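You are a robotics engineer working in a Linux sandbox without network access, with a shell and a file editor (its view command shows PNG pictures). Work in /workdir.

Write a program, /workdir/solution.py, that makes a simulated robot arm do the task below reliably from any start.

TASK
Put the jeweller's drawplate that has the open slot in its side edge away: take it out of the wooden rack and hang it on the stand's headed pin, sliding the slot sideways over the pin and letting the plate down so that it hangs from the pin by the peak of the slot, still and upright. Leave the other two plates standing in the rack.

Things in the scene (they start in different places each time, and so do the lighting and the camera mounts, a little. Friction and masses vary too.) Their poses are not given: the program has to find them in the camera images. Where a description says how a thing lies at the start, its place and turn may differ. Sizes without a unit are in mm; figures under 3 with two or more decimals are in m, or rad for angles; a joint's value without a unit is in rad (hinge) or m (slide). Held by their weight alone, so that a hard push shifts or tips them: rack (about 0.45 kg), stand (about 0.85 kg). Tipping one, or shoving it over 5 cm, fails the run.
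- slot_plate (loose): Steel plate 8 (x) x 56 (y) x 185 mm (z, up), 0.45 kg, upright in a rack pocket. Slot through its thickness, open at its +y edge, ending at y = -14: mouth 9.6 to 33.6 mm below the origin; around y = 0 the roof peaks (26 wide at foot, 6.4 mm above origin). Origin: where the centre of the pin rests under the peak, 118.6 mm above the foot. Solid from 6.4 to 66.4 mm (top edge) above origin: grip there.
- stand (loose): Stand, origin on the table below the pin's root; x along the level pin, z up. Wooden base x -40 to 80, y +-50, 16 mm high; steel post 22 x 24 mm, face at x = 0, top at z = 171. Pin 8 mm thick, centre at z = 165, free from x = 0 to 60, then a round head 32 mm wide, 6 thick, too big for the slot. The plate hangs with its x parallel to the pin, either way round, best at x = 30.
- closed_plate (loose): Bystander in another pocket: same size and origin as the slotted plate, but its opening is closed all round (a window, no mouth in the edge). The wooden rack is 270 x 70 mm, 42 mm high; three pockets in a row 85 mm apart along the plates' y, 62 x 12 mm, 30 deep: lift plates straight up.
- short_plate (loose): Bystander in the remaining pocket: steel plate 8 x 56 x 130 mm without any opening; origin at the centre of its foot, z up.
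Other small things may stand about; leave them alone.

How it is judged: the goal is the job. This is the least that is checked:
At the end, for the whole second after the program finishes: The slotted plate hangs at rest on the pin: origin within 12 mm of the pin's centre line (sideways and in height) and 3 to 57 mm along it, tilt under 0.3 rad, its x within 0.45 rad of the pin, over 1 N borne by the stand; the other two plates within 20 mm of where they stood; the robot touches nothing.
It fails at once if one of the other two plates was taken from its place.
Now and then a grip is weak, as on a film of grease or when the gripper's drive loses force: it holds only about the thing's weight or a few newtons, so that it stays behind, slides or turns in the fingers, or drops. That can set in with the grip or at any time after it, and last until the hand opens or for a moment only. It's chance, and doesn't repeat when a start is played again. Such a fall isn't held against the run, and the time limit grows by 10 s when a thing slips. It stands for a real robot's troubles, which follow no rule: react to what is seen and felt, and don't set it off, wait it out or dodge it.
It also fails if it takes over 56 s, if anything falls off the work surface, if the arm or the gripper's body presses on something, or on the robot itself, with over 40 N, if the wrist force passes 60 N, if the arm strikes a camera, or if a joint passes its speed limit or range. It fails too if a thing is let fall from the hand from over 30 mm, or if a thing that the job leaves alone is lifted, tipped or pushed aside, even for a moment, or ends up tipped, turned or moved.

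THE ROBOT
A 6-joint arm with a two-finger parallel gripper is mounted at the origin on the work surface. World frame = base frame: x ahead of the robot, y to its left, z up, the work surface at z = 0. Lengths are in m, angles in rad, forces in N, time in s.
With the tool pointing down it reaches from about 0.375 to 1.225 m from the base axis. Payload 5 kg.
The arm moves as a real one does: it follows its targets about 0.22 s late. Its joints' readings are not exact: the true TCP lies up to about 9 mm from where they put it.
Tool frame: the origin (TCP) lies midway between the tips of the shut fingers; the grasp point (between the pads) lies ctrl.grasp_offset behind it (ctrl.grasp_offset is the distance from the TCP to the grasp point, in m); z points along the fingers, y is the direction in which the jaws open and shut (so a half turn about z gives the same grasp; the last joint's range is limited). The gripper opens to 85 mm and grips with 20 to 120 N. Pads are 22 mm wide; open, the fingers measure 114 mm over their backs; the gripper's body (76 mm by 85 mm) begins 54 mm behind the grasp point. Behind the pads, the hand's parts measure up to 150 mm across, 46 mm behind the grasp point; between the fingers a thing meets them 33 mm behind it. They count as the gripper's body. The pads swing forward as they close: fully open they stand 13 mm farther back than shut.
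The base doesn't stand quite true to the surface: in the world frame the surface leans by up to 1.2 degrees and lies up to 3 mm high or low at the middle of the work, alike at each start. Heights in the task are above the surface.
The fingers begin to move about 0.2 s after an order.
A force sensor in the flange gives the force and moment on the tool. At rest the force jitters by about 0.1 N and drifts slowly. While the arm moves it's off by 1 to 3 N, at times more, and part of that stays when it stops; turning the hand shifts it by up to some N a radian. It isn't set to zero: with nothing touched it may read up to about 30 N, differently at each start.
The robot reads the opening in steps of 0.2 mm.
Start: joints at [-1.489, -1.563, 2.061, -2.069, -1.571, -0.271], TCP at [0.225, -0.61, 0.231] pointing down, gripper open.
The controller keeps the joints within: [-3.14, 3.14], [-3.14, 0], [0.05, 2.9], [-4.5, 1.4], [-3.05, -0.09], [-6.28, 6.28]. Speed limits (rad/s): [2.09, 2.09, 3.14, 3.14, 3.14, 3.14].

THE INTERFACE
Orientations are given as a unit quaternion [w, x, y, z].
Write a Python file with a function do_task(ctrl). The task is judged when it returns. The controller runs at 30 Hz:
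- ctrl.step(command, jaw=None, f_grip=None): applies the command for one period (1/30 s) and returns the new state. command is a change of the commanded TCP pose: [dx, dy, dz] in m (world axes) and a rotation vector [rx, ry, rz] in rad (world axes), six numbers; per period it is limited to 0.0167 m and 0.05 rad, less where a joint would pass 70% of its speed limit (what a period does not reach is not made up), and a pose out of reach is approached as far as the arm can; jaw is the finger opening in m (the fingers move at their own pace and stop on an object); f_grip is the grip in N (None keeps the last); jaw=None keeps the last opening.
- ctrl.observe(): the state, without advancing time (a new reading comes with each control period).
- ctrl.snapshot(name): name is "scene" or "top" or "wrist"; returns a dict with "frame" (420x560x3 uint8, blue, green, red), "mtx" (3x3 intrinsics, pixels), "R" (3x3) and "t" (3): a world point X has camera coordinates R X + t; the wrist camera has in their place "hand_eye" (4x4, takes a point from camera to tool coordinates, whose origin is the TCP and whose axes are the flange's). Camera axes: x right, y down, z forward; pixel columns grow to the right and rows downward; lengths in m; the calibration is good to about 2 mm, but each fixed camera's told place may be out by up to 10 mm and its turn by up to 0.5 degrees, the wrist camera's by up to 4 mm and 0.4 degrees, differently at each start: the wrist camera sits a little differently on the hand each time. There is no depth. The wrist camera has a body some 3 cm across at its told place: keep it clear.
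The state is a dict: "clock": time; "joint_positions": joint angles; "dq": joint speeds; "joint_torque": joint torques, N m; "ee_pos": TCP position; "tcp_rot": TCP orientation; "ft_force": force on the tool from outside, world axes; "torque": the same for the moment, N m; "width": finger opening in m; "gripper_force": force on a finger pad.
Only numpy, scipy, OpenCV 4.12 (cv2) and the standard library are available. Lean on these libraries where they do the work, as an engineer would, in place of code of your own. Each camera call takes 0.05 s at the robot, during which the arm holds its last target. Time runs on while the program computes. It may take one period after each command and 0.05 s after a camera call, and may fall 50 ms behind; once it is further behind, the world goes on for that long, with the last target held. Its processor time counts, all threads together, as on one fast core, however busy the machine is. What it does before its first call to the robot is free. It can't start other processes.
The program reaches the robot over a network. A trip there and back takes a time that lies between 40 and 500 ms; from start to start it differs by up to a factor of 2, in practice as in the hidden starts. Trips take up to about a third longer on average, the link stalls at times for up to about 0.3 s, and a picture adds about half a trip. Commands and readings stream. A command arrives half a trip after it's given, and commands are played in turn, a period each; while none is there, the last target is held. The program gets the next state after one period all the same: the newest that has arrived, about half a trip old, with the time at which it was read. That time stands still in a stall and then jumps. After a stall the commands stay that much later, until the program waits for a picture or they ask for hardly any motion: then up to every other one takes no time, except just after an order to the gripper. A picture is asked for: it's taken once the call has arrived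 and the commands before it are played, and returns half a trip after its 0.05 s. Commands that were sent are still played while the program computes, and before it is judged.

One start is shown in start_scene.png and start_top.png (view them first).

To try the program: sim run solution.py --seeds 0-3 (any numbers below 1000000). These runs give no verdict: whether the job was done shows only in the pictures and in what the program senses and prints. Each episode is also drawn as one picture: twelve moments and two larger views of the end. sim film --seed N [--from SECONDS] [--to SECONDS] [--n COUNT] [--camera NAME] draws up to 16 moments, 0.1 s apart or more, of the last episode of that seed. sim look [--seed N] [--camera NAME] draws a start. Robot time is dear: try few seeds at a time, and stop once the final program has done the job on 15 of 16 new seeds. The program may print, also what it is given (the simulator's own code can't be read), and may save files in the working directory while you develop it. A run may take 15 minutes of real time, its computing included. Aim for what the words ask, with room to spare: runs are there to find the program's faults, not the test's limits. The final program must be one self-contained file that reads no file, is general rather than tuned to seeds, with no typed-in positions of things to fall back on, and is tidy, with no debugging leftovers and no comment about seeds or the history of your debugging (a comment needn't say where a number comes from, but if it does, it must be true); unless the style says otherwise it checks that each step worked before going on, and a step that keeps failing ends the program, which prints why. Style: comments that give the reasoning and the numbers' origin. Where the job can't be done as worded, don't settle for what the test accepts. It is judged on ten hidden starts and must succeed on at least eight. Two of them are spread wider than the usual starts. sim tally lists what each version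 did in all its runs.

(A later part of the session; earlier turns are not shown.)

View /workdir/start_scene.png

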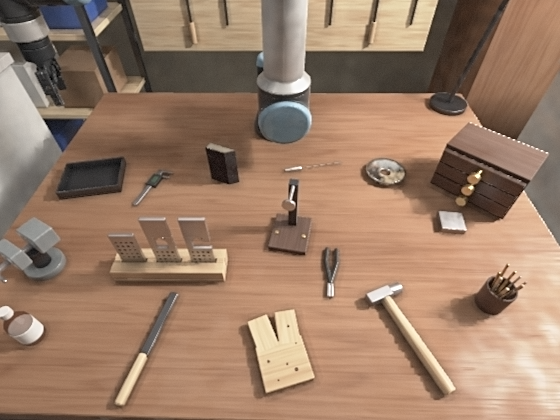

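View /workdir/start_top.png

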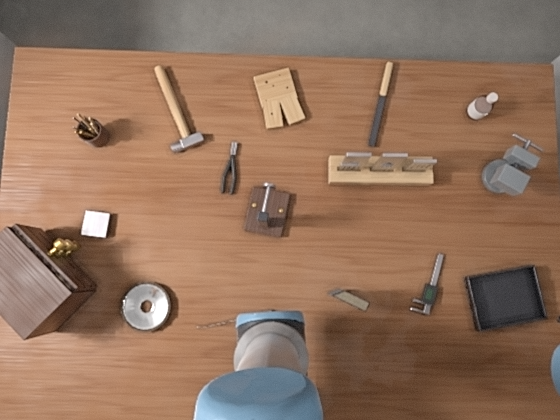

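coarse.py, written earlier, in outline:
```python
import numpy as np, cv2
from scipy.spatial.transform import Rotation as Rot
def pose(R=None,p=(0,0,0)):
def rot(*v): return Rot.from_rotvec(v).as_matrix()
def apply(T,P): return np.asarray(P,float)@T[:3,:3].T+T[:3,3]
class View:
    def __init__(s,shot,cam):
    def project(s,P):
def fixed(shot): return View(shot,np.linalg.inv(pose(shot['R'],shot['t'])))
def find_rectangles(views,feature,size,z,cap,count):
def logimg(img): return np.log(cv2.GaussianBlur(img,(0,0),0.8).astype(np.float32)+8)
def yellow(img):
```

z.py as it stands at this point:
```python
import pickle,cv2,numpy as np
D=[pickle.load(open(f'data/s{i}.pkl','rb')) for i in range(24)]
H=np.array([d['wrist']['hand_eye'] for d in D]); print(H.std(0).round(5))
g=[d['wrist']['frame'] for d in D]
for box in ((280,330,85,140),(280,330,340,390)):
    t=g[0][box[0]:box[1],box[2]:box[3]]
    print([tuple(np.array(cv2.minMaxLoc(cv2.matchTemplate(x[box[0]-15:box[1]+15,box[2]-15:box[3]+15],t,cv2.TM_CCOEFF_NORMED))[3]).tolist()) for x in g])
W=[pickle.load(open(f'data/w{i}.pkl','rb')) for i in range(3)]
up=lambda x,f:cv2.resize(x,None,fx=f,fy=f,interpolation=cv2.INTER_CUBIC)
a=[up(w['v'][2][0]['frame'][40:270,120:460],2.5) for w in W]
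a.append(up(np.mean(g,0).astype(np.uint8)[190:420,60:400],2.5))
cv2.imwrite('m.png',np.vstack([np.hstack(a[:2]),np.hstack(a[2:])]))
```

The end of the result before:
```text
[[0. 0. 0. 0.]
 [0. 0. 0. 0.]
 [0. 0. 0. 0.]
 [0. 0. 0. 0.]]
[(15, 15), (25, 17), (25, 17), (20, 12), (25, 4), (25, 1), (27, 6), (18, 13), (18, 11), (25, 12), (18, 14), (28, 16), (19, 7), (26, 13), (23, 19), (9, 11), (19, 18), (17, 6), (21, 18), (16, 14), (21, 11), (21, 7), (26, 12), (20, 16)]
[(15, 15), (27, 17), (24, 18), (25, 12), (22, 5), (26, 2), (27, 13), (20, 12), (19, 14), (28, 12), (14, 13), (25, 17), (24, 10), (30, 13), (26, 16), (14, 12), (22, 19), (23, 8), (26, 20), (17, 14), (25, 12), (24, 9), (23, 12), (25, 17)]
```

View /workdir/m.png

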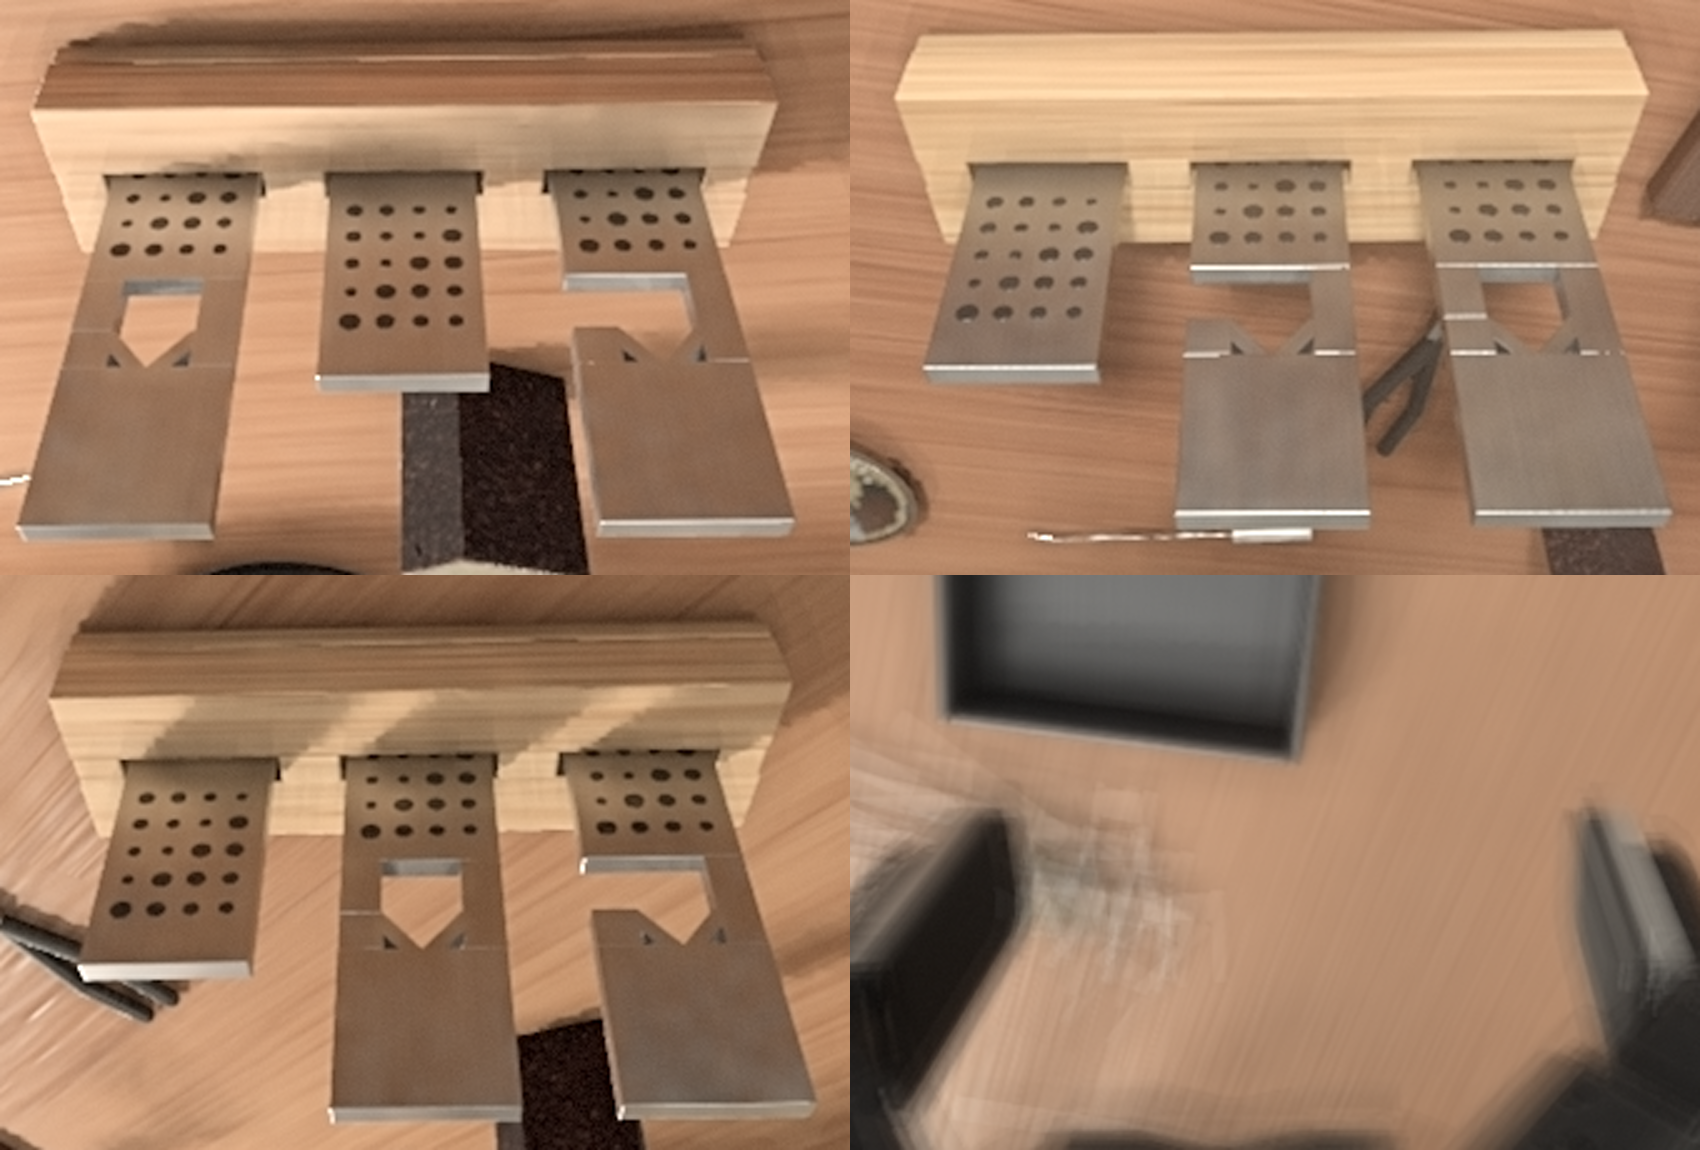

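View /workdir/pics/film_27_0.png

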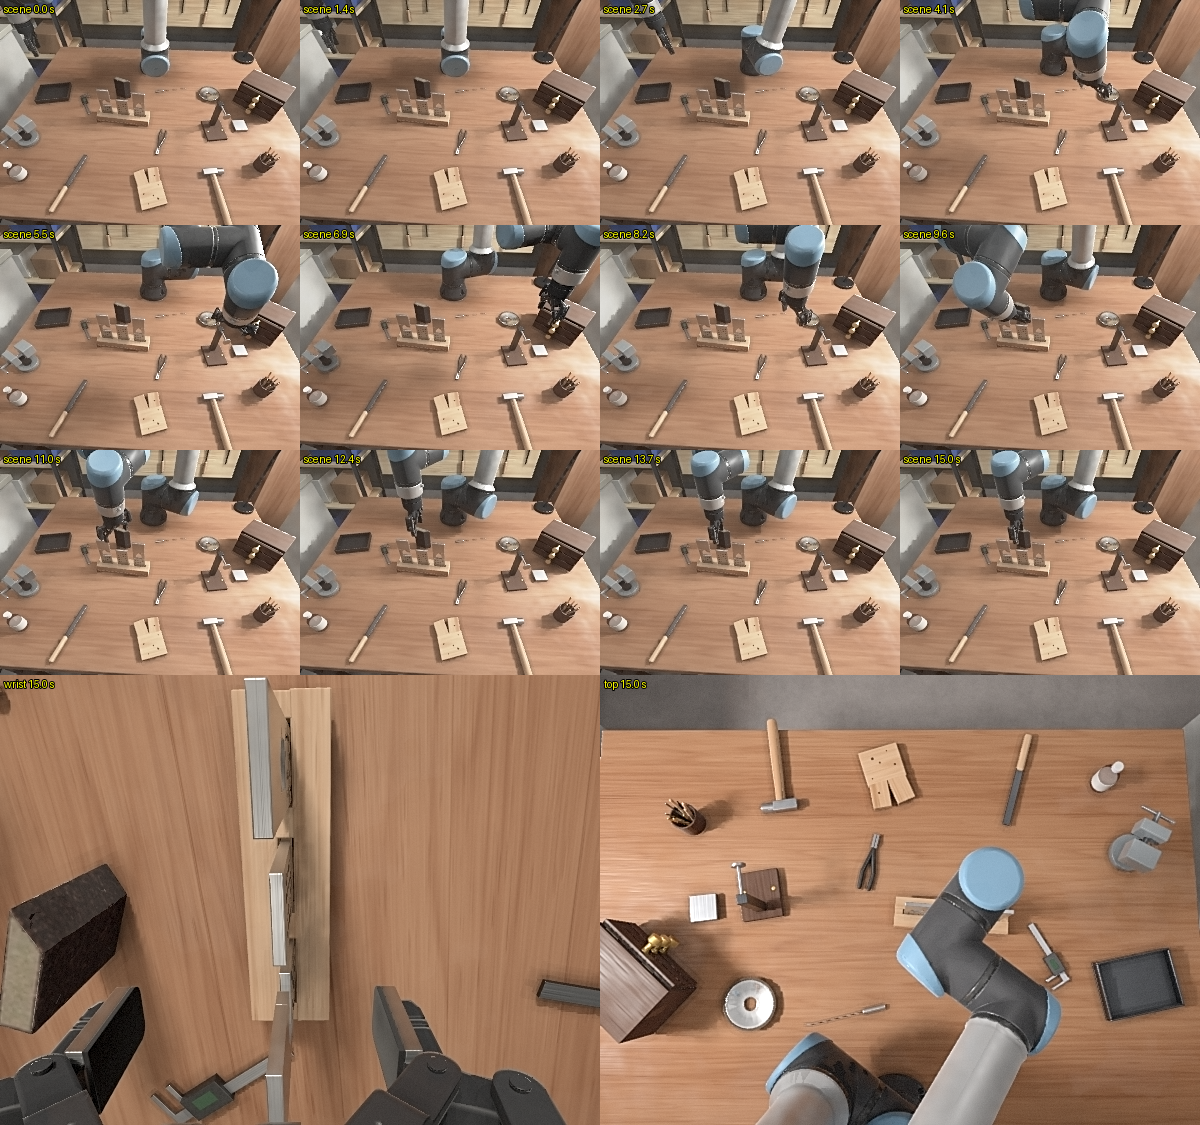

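```bash
cd /workdir; cat > z.py <<'E'
from coarse import *
import pickle
rows=[]
for i in (2,3,8,13):
    d=pickle.load(open(f'data/s{i}.pkl','rb'))['wrist']; v=View(d,np.array(d['hand_eye']))
    f=5; im=cv2.resize(v.img,None,fx=f,fy=f,interpolation=cv2.INTER_CUBIC); im=(255*(im/255)**0.6).astype(np.uint8)
    for s in(-1,1):
        c=np.array([(x,s*y,z) for x in(-.011,.011) for y in(.0427,.0502) for z in(-.013,-.0505)]); u=(v.project(c)+.5)*f
        for a in range(8):
            for b in(1,2,4):
                if a&b and i in(2,8): cv2.line(im,tuple(u[a].astype(int)),tuple(u[a^b].astype(int)),(0,255,0),1)
    rows.append(np.hstack([im[260*f:,30*f:150*f],im[260*f:,320*f:410*f]]))
cv2.imwrite('m.png',np.vstack([np.hstack(rows[:2]),np.hstack(rows[2:])]))
E
python3 z.py
```

View /workdir/m.png

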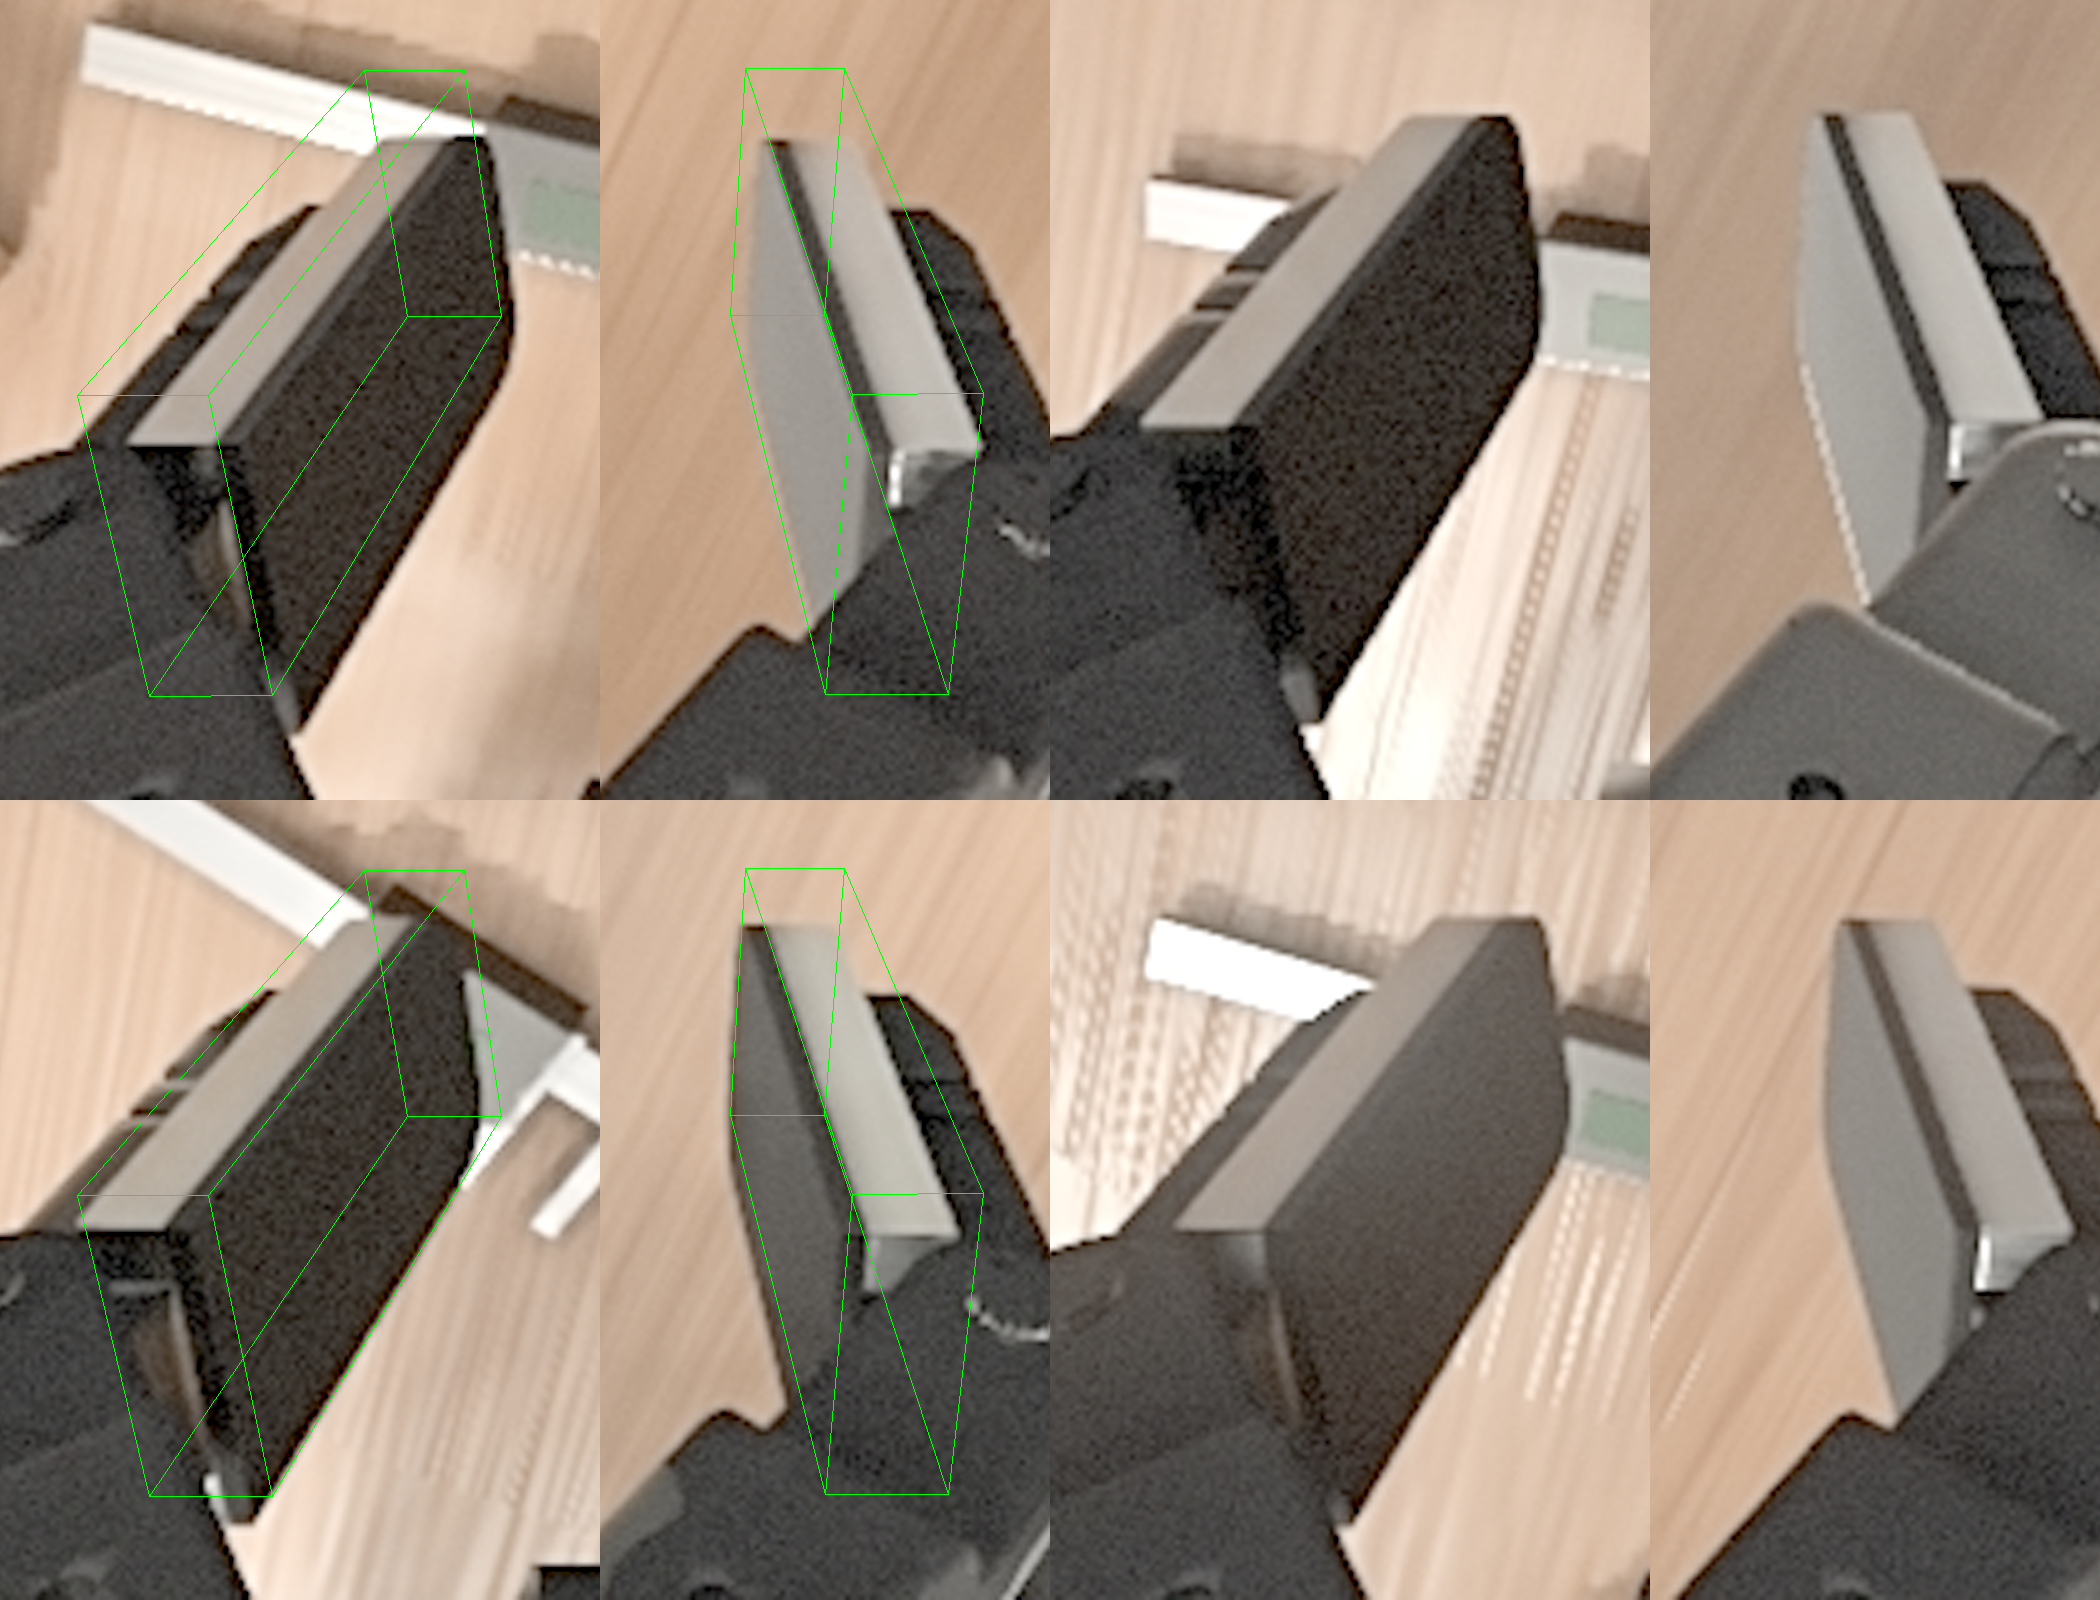

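```bash
cd /workdir; mkdir -p src; cat > src/a_geom.py <<'E'
import itertools

import cv2
import numpy as np
from scipy.optimize import least_squares
from scipy.spatial import ConvexHull
from scipy.spatial.transform import Rotation

cv2.setNumThreads(1)
MM = 1e-3
DEG = np.pi / 180
inv = np.linalg.inv
norm = np.linalg.norm


class Failure(Exception):
    """A step did not work and cannot usefully be tried again."""


# ------------------------------------------------------------------ poses (4x4)

def pose(R=np.eye(3), p=(0, 0, 0)):
    T = np.eye(4)
    T[:3, :3], T[:3, 3] = R, p
    return T


def rot(x, y, z):
    return Rotation.from_rotvec([x, y, z]).as_matrix()


def shift(x, y, z):
    return pose(p=(x, y, z))


def apply(T, points):
    return np.asarray(points, float) @ T[:3, :3].T + T[:3, 3]


def offset(d):
    """Pose from [x, y, z, rotation vector]."""
    return pose(cv2.Rodrigues(np.array(d[3:], float))[0], d[:3])


def difference(A, B):
    """The six numbers that take pose A to pose B, in A's axes."""
    D = inv(A) @ B
    return np.r_[D[:3, 3], Rotation.from_matrix(D[:3, :3]).as_rotvec()]


def spread(mm, degrees):
    """Standard deviations of a pose, in its own axes."""
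    return np.r_[np.broadcast_to(mm, 3) * MM, np.broadcast_to(degrees, 3) * DEG]


def steps(reach, step):
    n = int(round(reach / step))
    return np.arange(-n, n + 1) * step


def wrap(angle):
    return (angle + np.pi) % (2 * np.pi) - np.pi


def heading(T):
    return np.arctan2(T[1, 0], T[0, 0])


# ------------------------------------------------------------------ shapes (mm in, m stored)

class Shape:
    """Edges to look for in a picture, and convex solids that can hide edges."""

    def __init__(self, edges, solids):
        self.lines = np.array(edges, float).reshape(-1, 2, 3) * MM
        self.solids = [np.unique(ConvexHull(np.array(s) * MM).equations.round(7), axis=0) for s in solids]

    def edges(self, eye):
        return self.lines

    def hides(self, eye, points):
        """Whether each sight line passes through a solid (shrunk, so its own edges show)."""
        hidden = np.zeros(len(points), bool)
        for planes in self.solids:
            start = planes[:, :3] @ eye + planes[:, 3] + 0.2 * MM
            slope = (points - eye) @ planes[:, :3].T
            t = -start / np.where(np.abs(slope) < 1e-12, 1e-12, slope)
            enter = np.where(slope <= -1e-12, t, 0).max(1)
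            leave = np.where(slope > -1e-12, t, 1).min(1)
            hidden |= enter < np.minimum(leave, 1)
        return hidden


def box(x, y, z):
    return list(itertools.product(x, y, z))


def loop(points):
    return list(zip(points, points[1:] + points[:1]))


def block_edges(x, y, z):
    """Top and upright edges. Those on the table are left out: shadows blur them."""
    corners = [(x[0], y[0]), (x[1], y[0]), (x[1], y[1]), (x[0], y[1])]
    return loop([(*c, z[1]) for c in corners]) + [((*c, z[0]), (*c, z[1])) for c in corners]


def slab(outline, faces=(-4, 4)):
    return [(x, y, z) for x in faces for y, z in outline]


def slab_edges(outline):
    return (loop(slab(outline, [-4])) + loop(slab(outline, [4]))
            + [((-4, y, z), (4, y, z)) for y, z in outline])


class StandShape(Shape):
    def edges(self, eye):
        """The round pin's outline depends on where it is seen from."""
        axis = np.array([0, 0, PIN_Z])
        side = np.cross(eye - axis, [1, 0, 0])
        side *= 4 * MM / norm(side)
        pin = [[axis + s * side + [x * MM, 0, 0] for x in (2, 58)] for s in (-1, 1)]
        return np.concatenate([self.lines, pin])


# All sizes are those of the task description.
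PIN_Z = 165 * MM
PLATE_TOP, PLATE_FOOT = 66.4 * MM, -118.6 * MM
MOUTH_Z = -21.6 * MM                      # middle of the mouth, in the plate
POCKETS = np.array([-85, 0, 85]) * MM
POCKET_FLOOR = (42 - 30) * MM

_head = [(16 * np.cos(a), 165 + 16 * np.sin(a)) for a in np.arange(16) * np.pi / 8]
_base, _post = ((-40, 80), (-50, 50), (0, 16)), ((-22, 0), (-12, 12), (16, 171))
STAND = StandShape(
    block_edges(*_base) + block_edges(*_post) + loop(slab(_head, [60])) + loop(slab(_head, [66])),
    [box(*_base), box(*_post), slab(_head, (60, 66)), box((0, 60), (-2.8, 2.8), (162.2, 167.8))])
_rack = ((-35, 35), (-135, 135), (0, 42))
RACK = Shape(block_edges(*_rack), [box(*_rack)])
SLOT_PLATE = Shape(
    slab_edges([(-28, -118.6), (28, -118.6), (28, -33.6), (-14, -33.6), (-14, -9.6), (0, 6.4),
                (13, -9.6), (28, -9.6), (28, 66.4), (-28, 66.4)]),
    [box((-4, 4), (-28, 28), (-118.6, -33.6)), box((-4, 4), (-28, -14), (-118.6, 66.4)),
     box((-4, 4), (-28, 28), (6.4, 66.4)), slab([(13, -9.6), (28, -9.6), (28, 20), (0, 20), (0, 6.4)]),
     slab([(-14, -9.6), (-28, -9.6), (-28, 20), (0, 20), (0, 6.4)])])


def plain_plate(top):
    outline = [(-28, -118.6), (28, -118.6), (28, top), (-28, top)]
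    return Shape(slab_edges(outline), [slab(outline)])


# Outlines only, both with the slotted plate's origin.
TALL_PLATE, SHORT_PLATE = plain_plate(66.4), plain_plate(130 - 118.6)
E
cat > src/b_vision.py <<'E'


# ------------------------------------------------------------------ fitting shapes to pictures

def sample(image, uv):
    flat = uv.reshape(-1, uv.shape[-2], 2).astype(np.float32)
    values = cv2.remap(image, flat, None, cv2.INTER_LINEAR, borderMode=cv2.BORDER_REPLICATE)
    return values.reshape(uv.shape[:-1] + image.shape[2:])


class View:
    """A picture, the pose of its camera, and the (shape, pose) pairs that block its sight."""
    DIRECTIONS = 8

    def __init__(self, shot, camera, blockers=()):
        self.frame, self.K = shot["frame"], np.asarray(shot["mtx"], float)
        self.camera, self.blockers = camera, list(blockers)
        # Steel mirrors the table and often differs from it only in colour: count colour double.
        self.lab = cv2.cvtColor(self.frame, cv2.COLOR_BGR2LAB).astype(np.float32) * np.float32([1, 2, 2])
        self.maps = {}

    def pixels(self, c):
        return c[..., :2] / c[..., 2:] * self.K.diagonal()[:2] + self.K[:2, 2]

    def project(self, points, T=np.eye(4)):
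        return self.pixels(apply(inv(self.camera) @ T, points))

    def pieces(self, shape, T, others=(), length=10):
        """Cuts the visible edges into pieces some `length` pixels long.

        Returns their middles in the shape's frame, and their directions and lengths in the picture.
        """
        eye = self.camera[:3, 3]
        lines = shape.edges(apply(inv(T), eye))
        span = np.diff(self.project(lines, T), axis=1)[:, 0]
        size = norm(span, axis=1)
        count = np.clip(np.round(size / length), size > 3.5, 40).astype(int)
        line = np.repeat(np.arange(len(lines)), count)
        u = np.concatenate([(np.arange(n) + 0.5) / max(n, 1) for n in count])[:, None]
        points = lines[line, 0] * (1 - u) + lines[line, 1] * u
        uv = self.project(points, T)
        keep = np.all((uv > 5) & (uv < np.array(self.frame.shape[1::-1]) - 6), axis=1)
        for other, B in [(shape, T), *others, *self.blockers]:
            keep &= ~other.hides(apply(inv(B), eye), apply(inv(B) @ T, points))
        line = line[keep]
        return points[keep], span[line] / size[line, None], size[line] / count[line]

    def edge_maps(self, blur):
        """For each direction, how much every pixel looks like an edge running that way (0 to 1)."""
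        if not self.maps:
            smooth = cv2.GaussianBlur(self.lab, (0, 0), 0.8)
            gx, gy = (cv2.Sobel(smooth, cv2.CV_32F, *d, scale=1 / 8) for d in ((1, 0), (0, 1)))
            xx, xy, yy = (cv2.transform(a * b, np.ones((1, 3))) for a, b in ((gx, gx), (gx, gy), (gy, gy)))
            total = xx + yy + 1e-3
            # Strength saturates above wood grain (about 4 levels a pixel), so glints don't dominate.
            strength = 1 / (total + 6.0 ** 2)
            angles = np.arange(self.DIRECTIONS) * np.pi / self.DIRECTIONS
            self.maps[0] = [np.maximum((yy - xx) * float(np.cos(2 * a)) - xy * float(2 * np.sin(2 * a)), 0) ** 2
                            / total * strength for a in angles]
        if blur not in self.maps:
            self.maps[blur] = np.array([cv2.GaussianBlur(cv2.dilate(m, np.ones((2 * blur - 1,) * 2, np.uint8)),
                                                         (0, 0), 0.6 * blur) for m in self.maps[0]])
        return self.maps[blur]

    def search(self, shape, T, grid, blur, others=()):
        """The best of a grid of offsets (six lists, in T's axes) from pose T, and its edge score."""
        maps = self.edge_maps(blur)
        moves = np.array(list(itertools.product(*grid[:3])), float)
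        best = (T, -1.0)
        for turn in itertools.product(*grid[3:]):
            turned = T @ pose(rot(*turn))
            points, along, _ = self.pieces(shape, turned, others)
            if len(points) < 6:
                continue
            way = np.round(np.arctan2(along[:, 1], along[:, 0]) / np.pi * self.DIRECTIONS).astype(int)
            seen = apply(inv(self.camera) @ turned, points).astype(np.float32)
            moved = (moves @ (inv(self.camera) @ T)[:3, :3].T).astype(np.float32)
            uv = (self.pixels(seen + moved[:, None]) + 0.5).astype(int)
            score = maps[way % self.DIRECTIONS, uv[..., 1].clip(0, maps.shape[1] - 1),
                         uv[..., 0].clip(0, maps.shape[2] - 1)].mean(1)
            if score.max() > best[1]:
                best = (T @ pose(rot(*turn), moves[score.argmax()]), float(score.max()))
        return best

    def match(self, shape, T, reach, others=()):
        """Looks across each piece of edge for the nearest clear step in colour."""
        points, along, length = self.pieces(shape, T, others)
        if len(points) < 6:
            return points, along, along, np.zeros(len(points))
        across = along[:, ::-1] * [-1, 1]
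        uv = self.project(points, T)
        d = steps(reach + 1, 0.5)
        strip = along[:, None] * (length[:, None] * np.linspace(-0.35, 0.35, 5))[..., None]
        grid = uv[:, None, None] + across[:, None, None] * d[:, None, None] + strip[:, None]
        profile = sample(self.lab, grid).mean(2)
        step = norm(profile[:, 4:] - profile[:, :-4], axis=2)
        d = d[2:-2]
        clear = step ** 2 / (step ** 2 + 14.0 ** 2)
        peak = (step[:, 1:-1] >= step[:, :-2]) & (step[:, 1:-1] >= step[:, 2:])
        merit = peak * (clear * step ** 0.3 * np.exp(-(d / reach) ** 2))[:, 1:-1]
        i, k = np.arange(len(uv)), merit.argmax(1) + 1
        a, b, c = step[i, k - 1], step[i, k], step[i, k + 1]
        found = d[k] + 0.5 * np.clip((c - a) / (2 * (2 * b - a - c) + 1e-6), -0.5, 0.5)
        return points, across, uv + across * found[:, None], clear[i, k] * peak.any(1)

    def fit(self, shape, start, prior, sigma, others=(), reaches=(4, 3, 2)):
        """Refines a pose against the edges and a prior. Also returns the share of edges that agree."""
        to_camera = inv(self.camera) @ prior
        x = difference(prior, start) / sigma
        for reach in reaches:
            points, across, found, weight = self.match(shape, prior @ offset(x * sigma), reach, others)
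            if len(points) < 6:
                return start, 0.0

            def errors(x):
                return ((self.pixels(apply(to_camera @ offset(x * sigma), points)) - found) * across).sum(1)

            def residuals(x):
                # Cauchy loss on the edges only: some of them are shadows or clutter.
                e = errors(x) / (0.3 * reach)
                return np.r_[np.sign(e) * np.sqrt(np.log1p(e * e) * weight), x]

            x = least_squares(residuals, x, method="lm", ftol=1e-3, xtol=1e-3).x
        return prior @ offset(x * sigma), float(np.mean((np.abs(errors(x)) < 1.0) & (weight > 0.3)))
E
cat > t1.py <<'E'
exec(open('src/a_geom.py').read()); exec(open('src/b_vision.py').read())
import pickle,time
np.set_printoptions(precision=1,suppress=True,linewidth=150)
def tcp(s): return pose(Rotation.from_quat(s['tcp_rot'],scalar_first=True).as_matrix(),s['ee_pos'])
def draw(v,items,f=2):
    im=cv2.resize(v.frame,None,fx=f,fy=f,interpolation=cv2.INTER_CUBIC)
    for sh,T in items:
        p,a,l=v.pieces(sh,T,[i for i in items if i[0] is not sh]); uv=v.project(p,T)
        for u,d in zip(uv,a*l[:,None]*.25): cv2.line(im,tuple((((u-d+.5)*f-.5)*16).astype(int)),tuple((((u+d+.5)*f-.5)*16).astype(int)),(0,255,0),1,cv2.LINE_AA,4)
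    return im
def show(d): return np.r_[d[:3]/MM,d[3:]/DEG]
def pads(yi=42.7,yo=49.2,zt=-14,zb=-50.5,x=11):
    e=[]
    for s in(-1,1):
        e+=[((x,s*yi,zt),(-x,s*yi,zt)),((-x,s*yi,zt-2),(-x,s*yi,zb+10)),((x,s*yi,zt),(x,s*yo,zt)),((x,s*yo,zt),(x,s*yo,zb)),((x,s*(yi+1.5),zt),(x,s*(yi+1.5),zb)),((x,s*yo,zb),(x,s*(yi+1.5),zb))]
    return Shape(e,[])
Z=[0]
def fit_he(shot,P):
    HE=np.array(shot['hand_eye']); v=View(shot,HE); g=steps(6*MM,.75*MM)
    T,s=v.search(P,np.eye(4),[g,g,steps(6*MM,1.5*MM),Z,Z,Z],1)
    C=HE; 
    Pc=Shape(apply(inv(HE),P.lines)/MM,[])
    T,q=v.fit(Pc,T@HE,HE,spread(3,.3))
    return v,T@inv(HE),s,q
if __name__=='__main__':
    P=pads(); R=[];ims=[]
    for i in range(24):
        d=pickle.load(open(f'data/s{i}.pkl','rb'))['wrist']; t=time.process_time()
        v,T,s,q=fit_he(d,P); HE=np.array(d['hand_eye']); r=inv(T)@HE
        R.append(np.r_[(r-HE)[:3,3]/MM,difference(HE,r)[3:]/DEG]); print(i,R[-1],'%.2f %.2f %.2f'%(s,q,time.process_time()-t))
        if i in(2,3,8,13): im=draw(v,[(P,T)],5); ims.append(np.hstack([im[260*5:,30*5:150*5],im[260*5:,320*5:410*5]]))
    print(np.mean(R,0),np.std(R,0)); cv2.imwrite('m.png',np.vstack([np.hstack(ims[:2]),np.hstack(ims[2:])]))
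E
python3 t1.py
```

View /workdir/m.png

```text
0 [2.  1.8 1.  0.1 0.1 0. ] 0.64 0.88 0.45
1 [ 2.6 -2.4  1.7 -0.   0.2  0.1] 0.72 0.90 0.17
2 [ 3.5 -1.   0.2  0.  -0.2 -0.3] 0.67 0.90 0.11
3 [ 0.3 -1.6  2.3  0.1  0.2 -0.3] 0.67 0.85 0.14
4 [ 0.  -0.8 -2.6 -0.  -0.   0. ] 0.65 0.84 0.12
5 [-2.  -1.7 -1.3 -0.  -0.1 -0.2] 0.68 0.91 0.11
6 [ 0.4 -2.1  3.2  0.   0.1  0.1] 0.73 0.87 0.08
7 [ 0.5  0.6  1.2  0.1 -0.1  0.1] 0.72 0.90 0.09
8 [ 1.1  0.8  1.2  0.2 -0.1 -0.2] 0.71 0.88 0.09
9 [ 0.8 -2.2  1.6 -0.1 -0.1 -0.1] 0.71 0.88 0.11
10 [ 2.9  1.5 -1.5  0.   0.1  0.1] 0.72 0.93 0.10
11 [ 3.8 -1.5 -0.8  0.  -0.2 -0.2] 0.64 0.88 0.11
12 [-1.2 -0.6  3.6  0.1  0.2  0.2] 0.65 0.87 0.12
13 [ 0.8 -2.4  2.2 -0.1 -0.2 -0.1] 0.60 0.87 0.10
14 [ 2.3 -1.9  1.2 -0.   0.1 -0.1] 0.65 0.87 0.10
15 [-0.5  2.7  2.6  0.1  0.  -0.1] 0.62 0.90 0.10
16 [ 2.5  0.   2.7  0.  -0.1 -0.2] 0.67 0.85 0.10
17 [-2.  -0.   2.8  0.1 -0.1 -0.3] 0.69 0.88 0.10
18 [ 2.5 -1.3  3.2  0.  -0.  -0.1] 0.65 0.90 0.12
19 [ 1.7  1.2  0.7 -0.1 -0.  -0.2] 0.67 0.82 0.10
20 [ 0.4 -1.   2.  -0.1  0.  -0. ] 0.63 0.90 0.09
21 [-0.7 -0.5  1.2  0.  -0.2 -0. ] 0.71 0.88 0.09
22 [ 2.3 -1.1 -0.6 -0.1 -0.1  0. ] 0.70 0.86 0.09
23 [ 0.9 -0.9  3.5  0.2 -0.1 -0.2] 0.69 0.89 0.09
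[ 1.  -0.6  1.3  0.  -0.  -0.1] [1.6 1.4 1.7 0.1 0.1 0.1]
```

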